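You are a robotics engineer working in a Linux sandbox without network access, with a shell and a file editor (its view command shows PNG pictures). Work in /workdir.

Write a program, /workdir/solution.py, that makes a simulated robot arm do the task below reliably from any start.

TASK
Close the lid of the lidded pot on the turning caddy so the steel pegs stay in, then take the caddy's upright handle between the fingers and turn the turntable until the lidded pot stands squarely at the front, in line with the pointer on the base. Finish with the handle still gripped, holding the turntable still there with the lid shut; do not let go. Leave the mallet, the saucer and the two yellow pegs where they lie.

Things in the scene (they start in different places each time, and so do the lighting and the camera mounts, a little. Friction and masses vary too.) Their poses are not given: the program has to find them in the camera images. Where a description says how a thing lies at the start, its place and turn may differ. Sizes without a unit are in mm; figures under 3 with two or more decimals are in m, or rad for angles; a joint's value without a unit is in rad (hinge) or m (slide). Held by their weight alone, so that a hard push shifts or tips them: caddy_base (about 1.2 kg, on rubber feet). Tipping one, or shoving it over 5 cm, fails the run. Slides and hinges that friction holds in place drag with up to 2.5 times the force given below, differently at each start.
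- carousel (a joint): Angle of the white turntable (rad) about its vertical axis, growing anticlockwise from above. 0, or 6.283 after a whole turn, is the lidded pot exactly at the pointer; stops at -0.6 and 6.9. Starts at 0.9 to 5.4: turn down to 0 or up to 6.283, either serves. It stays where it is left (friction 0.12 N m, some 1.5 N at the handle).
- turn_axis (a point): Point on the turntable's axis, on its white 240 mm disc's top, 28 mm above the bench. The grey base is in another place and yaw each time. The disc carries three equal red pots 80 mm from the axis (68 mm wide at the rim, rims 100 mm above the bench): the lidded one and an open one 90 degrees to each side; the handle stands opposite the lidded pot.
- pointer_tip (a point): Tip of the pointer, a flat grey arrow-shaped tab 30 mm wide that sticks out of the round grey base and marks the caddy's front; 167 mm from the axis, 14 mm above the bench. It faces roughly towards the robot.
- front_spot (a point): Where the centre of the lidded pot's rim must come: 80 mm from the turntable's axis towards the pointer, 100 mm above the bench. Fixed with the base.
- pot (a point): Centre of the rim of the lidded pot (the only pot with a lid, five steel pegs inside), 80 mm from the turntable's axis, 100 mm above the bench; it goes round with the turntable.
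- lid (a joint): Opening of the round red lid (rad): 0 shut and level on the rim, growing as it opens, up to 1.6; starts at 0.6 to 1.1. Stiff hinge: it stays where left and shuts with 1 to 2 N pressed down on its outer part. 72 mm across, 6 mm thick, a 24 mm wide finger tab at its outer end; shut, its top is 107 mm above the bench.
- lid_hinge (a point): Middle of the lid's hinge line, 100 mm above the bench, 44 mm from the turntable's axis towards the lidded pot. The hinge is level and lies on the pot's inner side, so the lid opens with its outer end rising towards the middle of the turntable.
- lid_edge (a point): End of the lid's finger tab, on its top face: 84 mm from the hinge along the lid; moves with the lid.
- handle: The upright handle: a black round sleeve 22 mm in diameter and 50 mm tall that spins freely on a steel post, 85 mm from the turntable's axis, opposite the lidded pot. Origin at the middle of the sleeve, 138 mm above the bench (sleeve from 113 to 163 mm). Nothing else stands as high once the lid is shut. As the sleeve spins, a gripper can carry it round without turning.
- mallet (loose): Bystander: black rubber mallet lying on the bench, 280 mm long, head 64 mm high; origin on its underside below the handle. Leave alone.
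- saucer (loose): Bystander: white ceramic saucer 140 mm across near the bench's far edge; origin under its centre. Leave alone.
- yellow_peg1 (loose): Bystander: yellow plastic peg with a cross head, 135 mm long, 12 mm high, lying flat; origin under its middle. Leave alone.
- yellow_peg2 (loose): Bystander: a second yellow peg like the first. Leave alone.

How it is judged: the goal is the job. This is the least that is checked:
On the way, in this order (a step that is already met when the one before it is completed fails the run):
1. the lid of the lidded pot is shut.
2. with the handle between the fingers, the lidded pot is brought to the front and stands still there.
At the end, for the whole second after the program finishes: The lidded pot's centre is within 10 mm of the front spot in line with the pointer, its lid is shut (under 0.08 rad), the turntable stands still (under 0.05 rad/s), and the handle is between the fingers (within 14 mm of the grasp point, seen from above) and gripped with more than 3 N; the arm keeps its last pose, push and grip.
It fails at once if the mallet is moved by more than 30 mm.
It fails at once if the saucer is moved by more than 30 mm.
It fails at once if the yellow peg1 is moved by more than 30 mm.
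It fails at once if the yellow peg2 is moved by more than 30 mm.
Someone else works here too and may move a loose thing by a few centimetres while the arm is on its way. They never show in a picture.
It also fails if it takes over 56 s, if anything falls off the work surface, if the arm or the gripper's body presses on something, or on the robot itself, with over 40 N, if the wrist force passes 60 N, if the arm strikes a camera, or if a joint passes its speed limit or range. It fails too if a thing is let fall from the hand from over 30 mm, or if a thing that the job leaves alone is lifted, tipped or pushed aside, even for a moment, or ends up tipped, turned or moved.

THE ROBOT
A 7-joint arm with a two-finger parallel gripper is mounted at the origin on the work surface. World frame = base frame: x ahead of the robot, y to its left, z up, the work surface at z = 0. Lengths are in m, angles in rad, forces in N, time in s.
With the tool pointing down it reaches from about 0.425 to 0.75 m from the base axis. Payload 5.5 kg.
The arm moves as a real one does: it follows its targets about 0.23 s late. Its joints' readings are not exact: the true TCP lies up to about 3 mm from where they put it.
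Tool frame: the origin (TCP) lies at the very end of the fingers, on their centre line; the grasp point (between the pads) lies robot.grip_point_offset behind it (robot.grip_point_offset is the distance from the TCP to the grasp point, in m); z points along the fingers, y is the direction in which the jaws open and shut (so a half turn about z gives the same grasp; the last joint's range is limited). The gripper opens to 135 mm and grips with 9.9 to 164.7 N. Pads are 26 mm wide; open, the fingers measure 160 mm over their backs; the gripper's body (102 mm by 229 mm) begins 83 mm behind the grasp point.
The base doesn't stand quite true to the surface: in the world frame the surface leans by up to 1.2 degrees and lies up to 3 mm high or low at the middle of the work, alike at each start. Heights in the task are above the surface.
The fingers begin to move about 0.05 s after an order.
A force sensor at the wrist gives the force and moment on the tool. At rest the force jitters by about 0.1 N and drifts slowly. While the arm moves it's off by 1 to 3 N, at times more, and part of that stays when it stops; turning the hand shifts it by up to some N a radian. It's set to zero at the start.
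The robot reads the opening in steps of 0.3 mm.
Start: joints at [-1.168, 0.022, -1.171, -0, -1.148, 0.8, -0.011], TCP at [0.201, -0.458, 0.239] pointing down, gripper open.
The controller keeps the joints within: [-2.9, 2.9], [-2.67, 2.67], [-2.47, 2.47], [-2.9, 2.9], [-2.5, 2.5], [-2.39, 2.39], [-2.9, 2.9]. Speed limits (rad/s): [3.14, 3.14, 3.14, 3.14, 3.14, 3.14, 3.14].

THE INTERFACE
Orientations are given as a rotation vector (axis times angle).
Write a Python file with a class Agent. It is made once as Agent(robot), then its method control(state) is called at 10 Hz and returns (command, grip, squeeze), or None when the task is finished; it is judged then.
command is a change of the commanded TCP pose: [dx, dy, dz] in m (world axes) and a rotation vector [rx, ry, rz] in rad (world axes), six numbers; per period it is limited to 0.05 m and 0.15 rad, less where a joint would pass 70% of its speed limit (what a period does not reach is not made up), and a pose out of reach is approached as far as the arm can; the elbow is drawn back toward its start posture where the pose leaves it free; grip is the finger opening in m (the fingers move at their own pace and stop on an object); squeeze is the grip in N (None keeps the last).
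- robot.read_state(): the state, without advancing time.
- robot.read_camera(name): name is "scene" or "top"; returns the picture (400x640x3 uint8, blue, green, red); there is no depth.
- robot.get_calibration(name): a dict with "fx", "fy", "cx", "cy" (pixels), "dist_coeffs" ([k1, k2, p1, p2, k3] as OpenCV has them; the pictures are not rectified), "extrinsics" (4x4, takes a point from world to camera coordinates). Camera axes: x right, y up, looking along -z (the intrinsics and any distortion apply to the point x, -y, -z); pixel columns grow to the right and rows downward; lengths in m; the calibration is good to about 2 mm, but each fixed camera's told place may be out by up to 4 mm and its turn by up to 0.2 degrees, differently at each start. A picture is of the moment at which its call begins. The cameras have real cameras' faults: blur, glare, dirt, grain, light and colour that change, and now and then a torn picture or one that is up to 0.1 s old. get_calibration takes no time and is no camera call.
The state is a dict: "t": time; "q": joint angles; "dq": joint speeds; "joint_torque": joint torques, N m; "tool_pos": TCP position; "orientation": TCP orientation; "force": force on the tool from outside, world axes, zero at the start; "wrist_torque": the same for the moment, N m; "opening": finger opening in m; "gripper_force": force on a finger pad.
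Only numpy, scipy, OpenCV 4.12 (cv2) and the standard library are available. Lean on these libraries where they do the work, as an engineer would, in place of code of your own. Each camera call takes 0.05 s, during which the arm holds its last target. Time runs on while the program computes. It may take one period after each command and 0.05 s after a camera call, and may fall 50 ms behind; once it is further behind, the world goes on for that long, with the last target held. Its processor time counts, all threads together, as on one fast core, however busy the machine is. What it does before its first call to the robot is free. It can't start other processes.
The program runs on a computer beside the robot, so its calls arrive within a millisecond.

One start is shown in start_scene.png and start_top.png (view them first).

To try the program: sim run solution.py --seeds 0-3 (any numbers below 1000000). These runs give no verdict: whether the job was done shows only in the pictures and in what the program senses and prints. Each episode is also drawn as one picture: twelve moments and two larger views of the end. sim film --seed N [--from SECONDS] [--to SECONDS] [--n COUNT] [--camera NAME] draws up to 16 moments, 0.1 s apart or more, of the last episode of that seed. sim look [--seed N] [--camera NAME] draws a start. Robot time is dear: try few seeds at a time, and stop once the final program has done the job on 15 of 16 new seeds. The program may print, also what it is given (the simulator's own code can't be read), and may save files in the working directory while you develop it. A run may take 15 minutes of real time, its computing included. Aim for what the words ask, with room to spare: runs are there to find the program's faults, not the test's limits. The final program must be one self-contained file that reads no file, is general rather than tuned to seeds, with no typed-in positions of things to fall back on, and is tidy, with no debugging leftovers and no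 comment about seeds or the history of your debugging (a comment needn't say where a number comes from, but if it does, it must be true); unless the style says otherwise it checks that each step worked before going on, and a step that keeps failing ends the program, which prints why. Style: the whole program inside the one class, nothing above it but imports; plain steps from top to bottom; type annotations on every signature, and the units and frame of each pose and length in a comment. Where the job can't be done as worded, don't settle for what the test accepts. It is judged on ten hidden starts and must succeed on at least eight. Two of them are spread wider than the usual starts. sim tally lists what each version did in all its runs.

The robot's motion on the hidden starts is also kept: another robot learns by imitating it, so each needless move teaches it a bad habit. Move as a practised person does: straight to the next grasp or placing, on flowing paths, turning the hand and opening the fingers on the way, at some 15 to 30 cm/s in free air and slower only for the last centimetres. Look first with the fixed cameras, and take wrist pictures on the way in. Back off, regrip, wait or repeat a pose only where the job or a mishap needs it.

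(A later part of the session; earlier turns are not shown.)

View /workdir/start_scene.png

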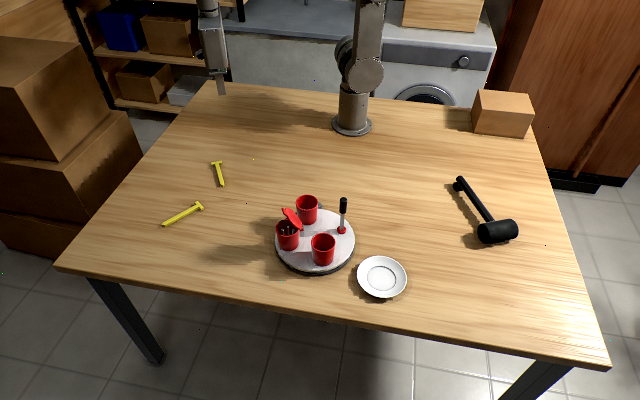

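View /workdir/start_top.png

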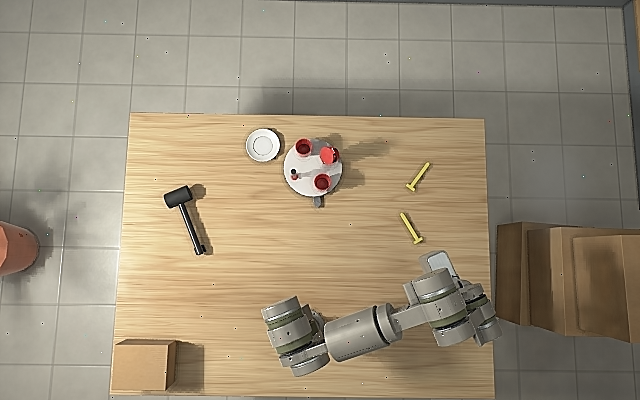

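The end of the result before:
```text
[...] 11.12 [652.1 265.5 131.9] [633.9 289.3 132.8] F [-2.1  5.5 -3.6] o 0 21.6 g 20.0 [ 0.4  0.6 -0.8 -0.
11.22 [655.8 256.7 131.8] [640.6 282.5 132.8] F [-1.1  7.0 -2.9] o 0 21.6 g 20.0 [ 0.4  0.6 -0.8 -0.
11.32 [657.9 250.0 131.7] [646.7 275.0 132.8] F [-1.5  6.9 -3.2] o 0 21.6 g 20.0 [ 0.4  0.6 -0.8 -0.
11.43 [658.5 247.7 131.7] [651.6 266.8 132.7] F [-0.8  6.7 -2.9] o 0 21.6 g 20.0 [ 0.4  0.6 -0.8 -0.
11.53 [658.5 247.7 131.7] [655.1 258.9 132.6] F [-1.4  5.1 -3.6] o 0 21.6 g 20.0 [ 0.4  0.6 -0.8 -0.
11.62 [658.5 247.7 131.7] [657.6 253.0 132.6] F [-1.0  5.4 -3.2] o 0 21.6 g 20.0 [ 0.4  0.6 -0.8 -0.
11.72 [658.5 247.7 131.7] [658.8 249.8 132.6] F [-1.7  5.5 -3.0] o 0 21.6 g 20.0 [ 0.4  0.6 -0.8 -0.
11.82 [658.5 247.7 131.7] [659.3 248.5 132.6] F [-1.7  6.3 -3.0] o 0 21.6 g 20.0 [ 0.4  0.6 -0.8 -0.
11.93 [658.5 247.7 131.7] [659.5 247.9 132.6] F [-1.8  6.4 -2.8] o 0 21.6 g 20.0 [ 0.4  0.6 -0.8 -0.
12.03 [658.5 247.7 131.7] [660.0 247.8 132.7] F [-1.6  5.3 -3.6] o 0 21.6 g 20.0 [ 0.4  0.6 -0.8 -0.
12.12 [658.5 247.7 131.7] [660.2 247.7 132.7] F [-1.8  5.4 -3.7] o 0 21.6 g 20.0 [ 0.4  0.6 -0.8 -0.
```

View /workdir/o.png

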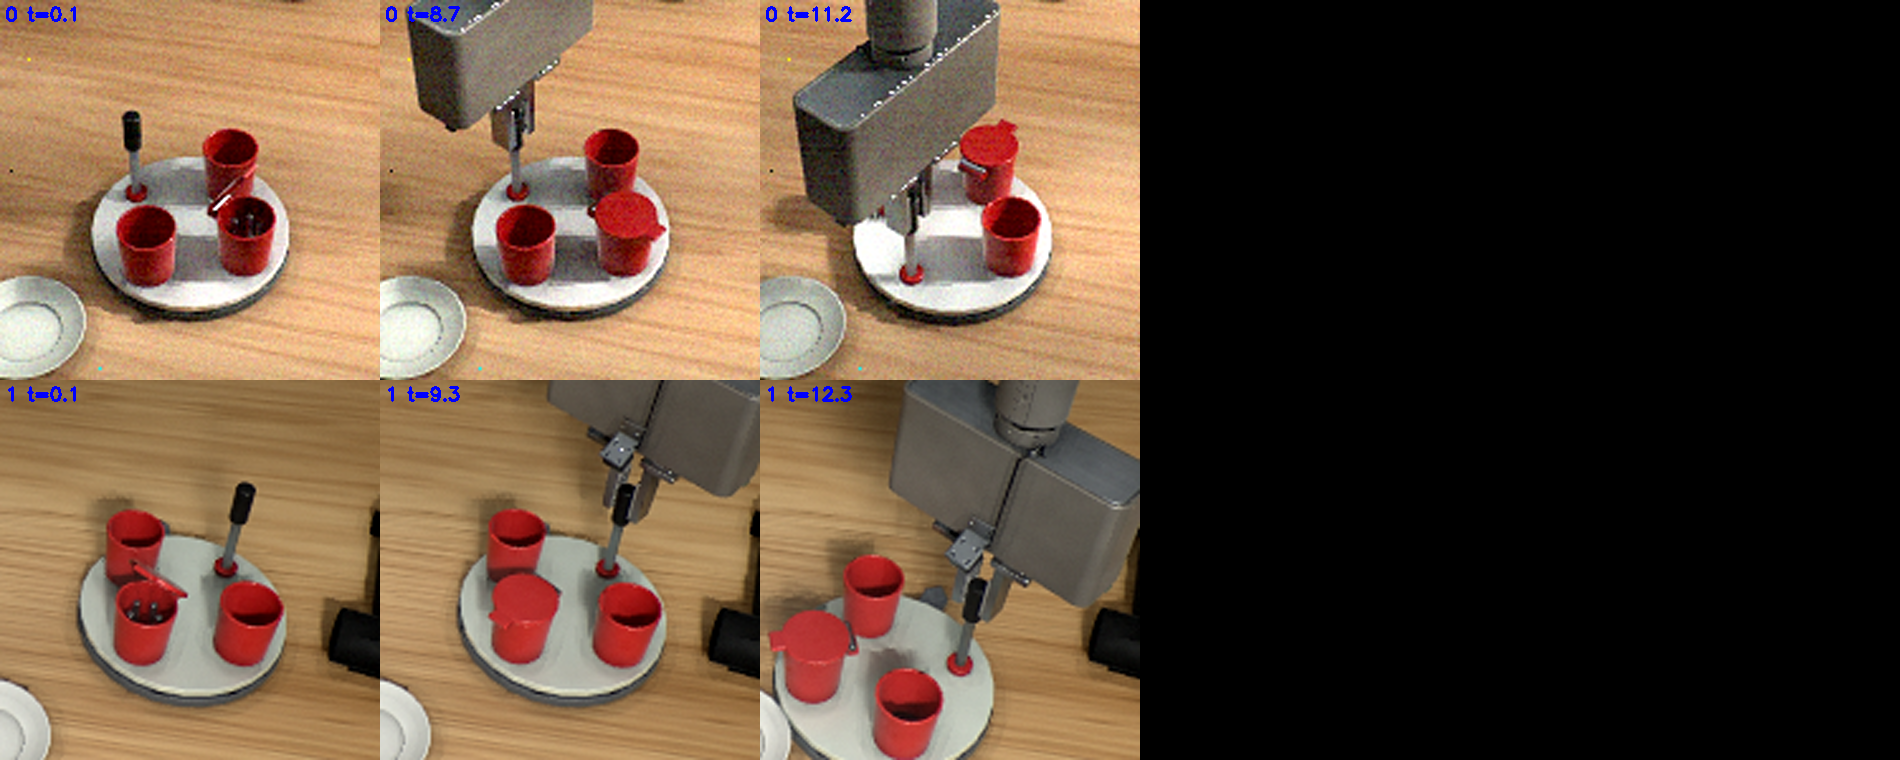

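```bash
cd /workdir; sim film --seed 1 --from 9.2 --to 12.2 --n 16 --camera scene; cat > ori.py <<'E'
import pickle,sys,numpy as np
from scipy.spatial.transform import Rotation as R
np.set_printoptions(precision=1,suppress=True,linewidth=200,floatmode='fixed')
d=pickle.load(open(f'runs/s{sys.argv[1]}.pk','rb'));a,b=map(float,sys.argv[2:4])
for st,t,o,m in d['log']:
  M=R.from_rotvec(st['orientation']).as_matrix()
  if a<=st['t']<=b: print('%.2f'%st['t'],'tilt',M[:2,2]*1e3,'yaw %.3f'%np.arctan2(M[1,0],M[0,0]),'F',st['force'],'T(cNm)',st['wrist_torque']*100,(st['q']*1000).astype(int))
E
python3 ori.py 0 7.4 12;python3 ori.py 1 8 13; ls pics
```

```text
picture: /workdir/pics/part_0_1.png
7.41 tilt [-0.6 -1.3] yaw 1.132 F [ 1.0 -0.8  0.2] T(cNm) [-4.3 -4.9 -0.7] [ -189   214 -1207    -1 -1024   694  1820]
7.51 tilt [-0.6 -1.3] yaw 1.132 F [ 1.2 -0.7 -0.2] T(cNm) [-3.6 -5.6 -0.7] [ -192   213 -1209    -1 -1025   693  1816]
7.61 tilt [-0.6 -1.3] yaw 1.132 F [ 1.4 -0.8 -0.1] T(cNm) [-2.6 -6.1 -0.9] [ -194   212 -1210    -1 -1025   693  1815]
7.71 tilt [-0.6 -1.3] yaw 1.132 F [ 1.3 -0.7 -0.0] T(cNm) [-1.9 -6.5 -0.5] [ -195   212 -1210    -1 -1025   693  1814]
7.81 tilt [ 0.1 -1.5] yaw 1.132 F [ 9.9 -4.7 -1.7] T(cNm) [ -77.5 -149.0    0.0] [ -195   212 -1210    -1 -1025   692  1814]
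7.91 tilt [ 0.0 -1.4] yaw 1.132 F [ 1.3 -0.3  1.2] T(cNm) [ 8.7 -1.0 -0.3] [ -195   212 -1210    -1 -1025   692  1814]
8.01 tilt [ 0.0 -1.4] yaw 1.132 F [ 1.3 -0.4  1.5] T(cNm) [ 9.1 -3.9 -0.5] [ -195   212 -1210    -1 -1025   692  1814]
8.11 tilt [ 0.0 -1.4] yaw 1.132 F [ 1.5 -0.4  1.3] T(cNm) [10.1 -2.7 -1.1] [ -195   212 -1210    -1 -1025   692  1814]
8.21 tilt [ 0.0 -1.4] yaw 1.132 F [ 1.4 -0.3  1.5] T(cNm) [ 9.2 -2.8 -1.0] [ -195   212 -1210    -1 -1025   692  1814]
8.31 tilt [ 0.0 -1.4] yaw 1.132 F [ 1.3 -0.4  1.4] T(cNm) [ 9.8 -2.3 -1.4] [ -195   212 -1210    -1 -1025   692  1814]
8.41 tilt [ 0.0 -1.4] yaw 1.132 F [ 1.3 -0.4  1.4] T(cNm) [ 9.5 -3.6 -1.1] [ -195   212 -1210    -1 -1025   692  1814]
8.51 tilt [ 0.0 -1.4] yaw 1.132 F [ 1.4 -0.3  1.3] T(cNm) [10.3 -2.1 -0.6] [ -195   212 -1210    -1 -1025   692  1814]
8.82 tilt [ 0.0 -1.4] yaw 1.132 F [1.5 0.5 1.2] T(cNm) [22.1 -5.3  0.1] [ -195   212 -1210    -1 -1025   692  1814]
8.93 tilt [ 0.0 -1.3] yaw 1.131 F [2.6 5.5 0.3] T(cNm) [153.1 -34.5   0.4] [ -195   212 -1210    -1 -1025   692  1814]
9.03 tilt [-0.7 -1.2] yaw 1.132 F [-1.2  4.8  1.0] T(cNm) [136.8  44.9  -0.7] [ -196   216 -1206    -1 -1025   693  1812]
9.12 tilt [-2.3 -0.9] yaw 1.132 F [-3.1  0.4  0.2] T(cNm) [27.5 93.9 -1.0] [ -198   232 -1189    -1 -1019   702  1811]
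9.22 tilt [-1.9 -1.1] yaw 1.131 F [-2.9 -1.1 -2.5] T(cNm) [-1.4 84.4 -0.1] [ -199   257 -1162    -1 -1005   717  1810]
9.32 tilt [-0.9 -1.2] yaw 1.131 F [-2.1 -0.0 -0.5] T(cNm) [15.3 87.5 -0.1] [ -200   286 -1131    -1  -991   732  1810]
9.43 tilt [-0.8 -1.2] yaw 1.131 F [-1.7  4.1  1.8] T(cNm) [114.1  70.5   1.0] [ -199   316 -1098    -1  -977   749  1810]
9.53 tilt [-0.7 -1.2] yaw 1.130 F [-2.6  2.6  2.3] T(cNm) [80.6 88.5 -0.4] [ -197   344 -1067    -1  -964   765  1813]
9.62 tilt [-0.2 -1.4] yaw 1.129 F [-1.5 -2.5  3.2] T(cNm) [-36.4  88.7  -0.3] [ -193   371 -1037    -1  -951   781  1818]
9.72 tilt [ 1.8 -1.9] yaw 1.128 F [-1.2 -6.7  1.5] T(cNm) [-141.1   54.4    0.1] [ -186   397 -1007    -1  -937   796  1826]
9.82 tilt [ 2.6 -2.0] yaw 1.129 F [ 0.2 -7.0  2.2] T(cNm) [-148.7   38.7   -0.6] [-177  422 -978   -1 -925  812 1835]
9.93 tilt [ 3.1 -2.1] yaw 1.129 F [ 0.4 -6.9  1.8] T(cNm) [-153.5   22.8   -0.4] [-168  445 -951   -1 -913  827 1844]
10.03 tilt [ 3.8 -2.1] yaw 1.129 F [ 1.1 -6.3  1.3] T(cNm) [-153.4    6.8   -0.9] [-157  466 -927   -1 -902  841 1855]
10.12 tilt [ 4.4 -2.2] yaw 1.129 F [ 2.1 -6.8  1.6] T(cNm) [-151.0   -9.1   -0.6] [-146  485 -904   -1 -892  853 1866]
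10.22 tilt [ 4.9 -2.2] yaw 1.129 F [ 1.6 -6.4  2.5] T(cNm) [-147.8  -24.5   -0.4] [-133  502 -884   -1 -884  865 1878]
10.32 tilt [ 5.4 -2.2] yaw 1.129 F [ 3.6 -6.7  2.1] T(cNm) [-138.7  -38.9   -0.8] [-120  516 -868   -1 -876  875 1891]
10.43 tilt [ 5.9 -2.1] yaw 1.129 F [ 4.2 -5.9  2.1] T(cNm) [-125.8  -55.1   -0.6] [-108  526 -855   -1 -870  882 1904]
10.53 tilt [ 6.3 -2.1] yaw 1.129 F [ 4.5 -5.7  2.0] T(cNm) [-116.4  -66.0   -0.2] [ -99  533 -847   -1 -866  887 1912]
10.62 tilt [ 6.5 -2.1] yaw 1.130 F [ 4.8 -5.7  1.8] T(cNm) [-115.2  -70.5   -0.5] [ -93  536 -843   -1 -864  890 1917]
10.72 tilt [ 6.5 -2.1] yaw 1.129 F [ 4.5 -5.9  1.7] T(cNm) [-116.4  -69.7   -0.8] [ -91  538 -841   -1 -863  891 1920]
10.82 tilt [ 6.4 -2.1] yaw 1.129 F [ 4.4 -5.9  1.6] T(cNm) [-116.7  -68.5   -1.1] [ -90  538 -840   -1 -863  892 1921]
10.93 tilt [ 6.4 -2.1] yaw 1.129 F [ 4.3 -5.7  1.5] T(cNm) [-115.8  -67.7   -0.2] [ -90  539 -840   -1 -862  892 1921]
11.03 tilt [ 6.3 -2.1] yaw 1.129 F [ 4.3 -5.6  1.5] T(cNm) [-115.8  -66.8   -0.8] [ -90  539 -840   -1 -862  893 1921]
8.02 tilt [ 0.9 -0.8] yaw 2.528 F [0.2 1.0 0.5] T(cNm) [ 0.5  3.1 -1.6] [  488   232 -1180    -1 -1015   712  1101]
8.12 tilt [ 0.9 -0.8] yaw 2.528 F [0.3 0.8 0.2] T(cNm) [ 0.4  3.0 -1.2] [  491   229 -1183    -1 -1016   710  1104]
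8.22 tilt [ 1.0 -0.8] yaw 2.528 F [ 0.5  0.9 -0.3] T(cNm) [-0.1  1.5 -1.2] [  492   228 -1184    -1 -1017   710  1106]
8.32 tilt [ 1.0 -0.8] yaw 2.528 F [0.3 0.5 0.0] T(cNm) [-0.8  1.0 -2.3] [  493   228 -1185    -1 -1017   709  1106]
8.42 tilt [ 0.4 -1.4] yaw 2.528 F [-1.3 -3.6  3.8] T(cNm) [-104.7   62.9   -4.4] [  493   227 -1185    -1 -1018   709  1107]
8.52 tilt [ 1.0 -1.1] yaw 2.528 F [0.0 0.7 2.0] T(cNm) [ 2.9  6.2 -1.3] [  493   227 -1185    -1 -1018   708  1107]
8.62 tilt [ 1.0 -1.1] yaw 2.528 F [0.2 0.5 1.8] T(cNm) [-0.3  4.8 -1.8] [  493   227 -1185    -1 -1018   708  1107]
8.72 tilt [ 1.0 -1.1] yaw 2.528 F [0.2 0.5 1.7] T(cNm) [ 0.1  4.0 -1.6] [  493   227 -1185    -1 -1018   708  1107]
8.82 tilt [ 1.0 -1.1] yaw 2.528 F [0.1 0.4 1.9] T(cNm) [ 0.2  4.8 -1.6] [  493   227 -1185    -1 -1018   708  1107]
8.92 tilt [ 1.0 -1.1] yaw 2.528 F [0.1 0.6 1.7] T(cNm) [-0.2  4.1 -1.5] [  493   227 -1185    -1 -1018   708  1107]
9.02 tilt [ 1.0 -1.1] yaw 2.528 F [0.2 0.5 1.8] T(cNm) [ 0.1  4.3 -1.0] [  493   227 -1185    -1 -1018   708  1107]
9.12 tilt [ 1.0 -1.1] yaw 2.528 F [0.2 0.5 1.8] T(cNm) [ 0.6  4.9 -1.6] [  493   227 -1185    -1 -1018   708  1107]
9.43 tilt [ 1.0 -1.1] yaw 2.528 F [0.1 0.6 1.7] T(cNm) [ 0.7  4.9 -1.3] [  493   227 -1185    -1 -1018   708  1107]
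9.53 tilt [ 1.1 -1.2] yaw 2.527 F [ 3.3 -4.6  0.4] T(cNm) [-121.5  -72.0   -2.6] [  494   227 -1185    -1 -1018   708  1108]
9.62 tilt [ 1.5 -0.9] yaw 2.527 F [-3.7 -3.7 -1.8] T(cNm) [-83.0  87.5  -4.8] [  495   231 -1181    -1 -1018   709  1110]
9.72 tilt [ 2.6 -0.2] yaw 2.528 F [-1.4 -0.2 -6.4] T(cNm) [-1.0 53.4 -2.3] [  499   249 -1162    -1 -1009   718  1113]
9.82 tilt [3.1 0.1] yaw 2.528 F [-1.6  1.9 -5.1] T(cNm) [30.2 65.2 -1.0] [  502   273 -1136    -1  -997   732  1115]
9.93 tilt [ 2.2 -0.4] yaw 2.529 F [-3.0  2.5 -5.2] T(cNm) [48.3 81.3 -1.2] [  505   300 -1106    -1  -984   748  1117]
10.03 tilt [ 1.9 -0.5] yaw 2.529 F [-2.5  2.6 -4.6] T(cNm) [57.8 80.6 -1.7] [  505   328 -1075    -1  -971   764  1118]
10.12 tilt [ 2.0 -0.5] yaw 2.529 F [-1.7  2.3 -4.8] T(cNm) [45.5 65.5 -1.2] [  505   356 -1044    -1  -958   781  1118]
10.22 tilt [ 1.5 -0.8] yaw 2.529 F [-2.3  0.2 -3.7] T(cNm) [-3.3 75.3 -1.5] [  505   383 -1013    -1  -945   798  1118]
10.32 tilt [ 1.2 -0.9] yaw 2.530 F [-2.2  1.3 -4.0] T(cNm) [37.9 80.7 -0.9] [ 503  410 -982   -1 -932  815 1114]
10.43 tilt [ 1.9 -0.5] yaw 2.531 F [-2.6  3.0 -4.2] T(cNm) [60.1 75.0 -0.7] [ 498  436 -952   -1 -918  832 1109]
10.53 tilt [ 1.9 -0.5] yaw 2.531 F [-2.3  2.6 -4.8] T(cNm) [67.1 67.7 -0.7] [ 490  462 -922   -1 -905  849 1100]
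10.62 tilt [ 1.7 -0.7] yaw 2.530 F [-1.4  3.2 -5.3] T(cNm) [71.7 68.3 -0.5] [ 480  486 -894   -1 -893  866 1091]
10.72 tilt [ 1.6 -0.8] yaw 2.529 F [-2.6  3.7 -4.6] T(cNm) [80.0 68.1 -0.5] [ 468  508 -868   -1 -881  882 1081]
10.82 tilt [ 1.5 -0.8] yaw 2.528 F [-2.9  5.0 -3.8] T(cNm) [89.1 68.8 -1.3] [ 457  528 -844   -1 -870  896 1070]
10.93 tilt [ 1.5 -0.8] yaw 2.528 F [-1.9  4.6 -3.6] T(cNm) [99.2 68.6  0.7] [ 445  546 -822   -1 -860  910 1059]
11.03 tilt [ 1.5 -0.8] yaw 2.528 F [-3.0  4.7 -3.3] T(cNm) [111.0  67.3  -0.0] [ 433  562 -803   -1 -852  922 1047]
11.12 tilt [ 1.6 -0.7] yaw 2.528 F [-2.1  5.5 -3.6] T(cNm) [118.5  64.7  -0.2] [ 420  575 -788   -1 -844  932 1034]
11.22 tilt [ 2.1 -0.5] yaw 2.528 F [-1.1  7.0 -2.9] T(cNm) [145.2  40.0   1.3] [ 408  585 -776   -1 -838  939 1021]
11.32 tilt [ 2.8 -0.3] yaw 2.528 F [-1.5  6.9 -3.2] T(cNm) [136.6  49.6   1.2] [ 394  592 -767   -1 -833  945 1008]
11.43 tilt [ 2.9 -0.3] yaw 2.528 F [-0.8  6.7 -2.9] T(cNm) [166.7  44.0   1.9] [ 381  597 -762   -1 -830  948  995]
11.53 tilt [ 2.6 -0.4] yaw 2.528 F [-1.4  5.1 -3.6] T(cNm) [134.0  52.1   1.2] [ 369  598 -761   -1 -829  950  982]
11.62 tilt [ 2.7 -0.4] yaw 2.527 F [-1.0  5.4 -3.2] T(cNm) [134.7  36.8   1.2] [ 360  598 -761   -1 -828  950  974]
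11.72 tilt [ 2.7 -0.4] yaw 2.527 F [-1.7  5.5 -3.0] T(cNm) [137.0  54.1   0.5] [ 355  598 -761   -1 -828  950  969]
11.82 tilt [ 2.7 -0.4] yaw 2.527 F [-1.7  6.3 -3.0] T(cNm) [145.2  56.2   0.5] [ 353  598 -761   -1 -828  950  967]
11.93 tilt [ 2.7 -0.4] yaw 2.528 F [-1.8  6.4 -2.8] T(cNm) [149.1  58.7   1.5] [ 352  598 -761   -1 -828  950  966]
12.03 tilt [ 3.5 -0.1] yaw 2.528 F [-1.6  5.3 -3.6] T(cNm) [125.0  62.7   0.1] [ 352  598 -761   -1 -827  950  965]
12.12 tilt [ 3.8 -0.0] yaw 2.528 F [-1.8  5.4 -3.7] T(cNm) [125.1  64.1   0.4] [ 351  598 -761   -1 -827  950  965]
film_18_0.png
film_18_1.png
part_0_1.png
```

View /workdir/pics/part_0_1.png

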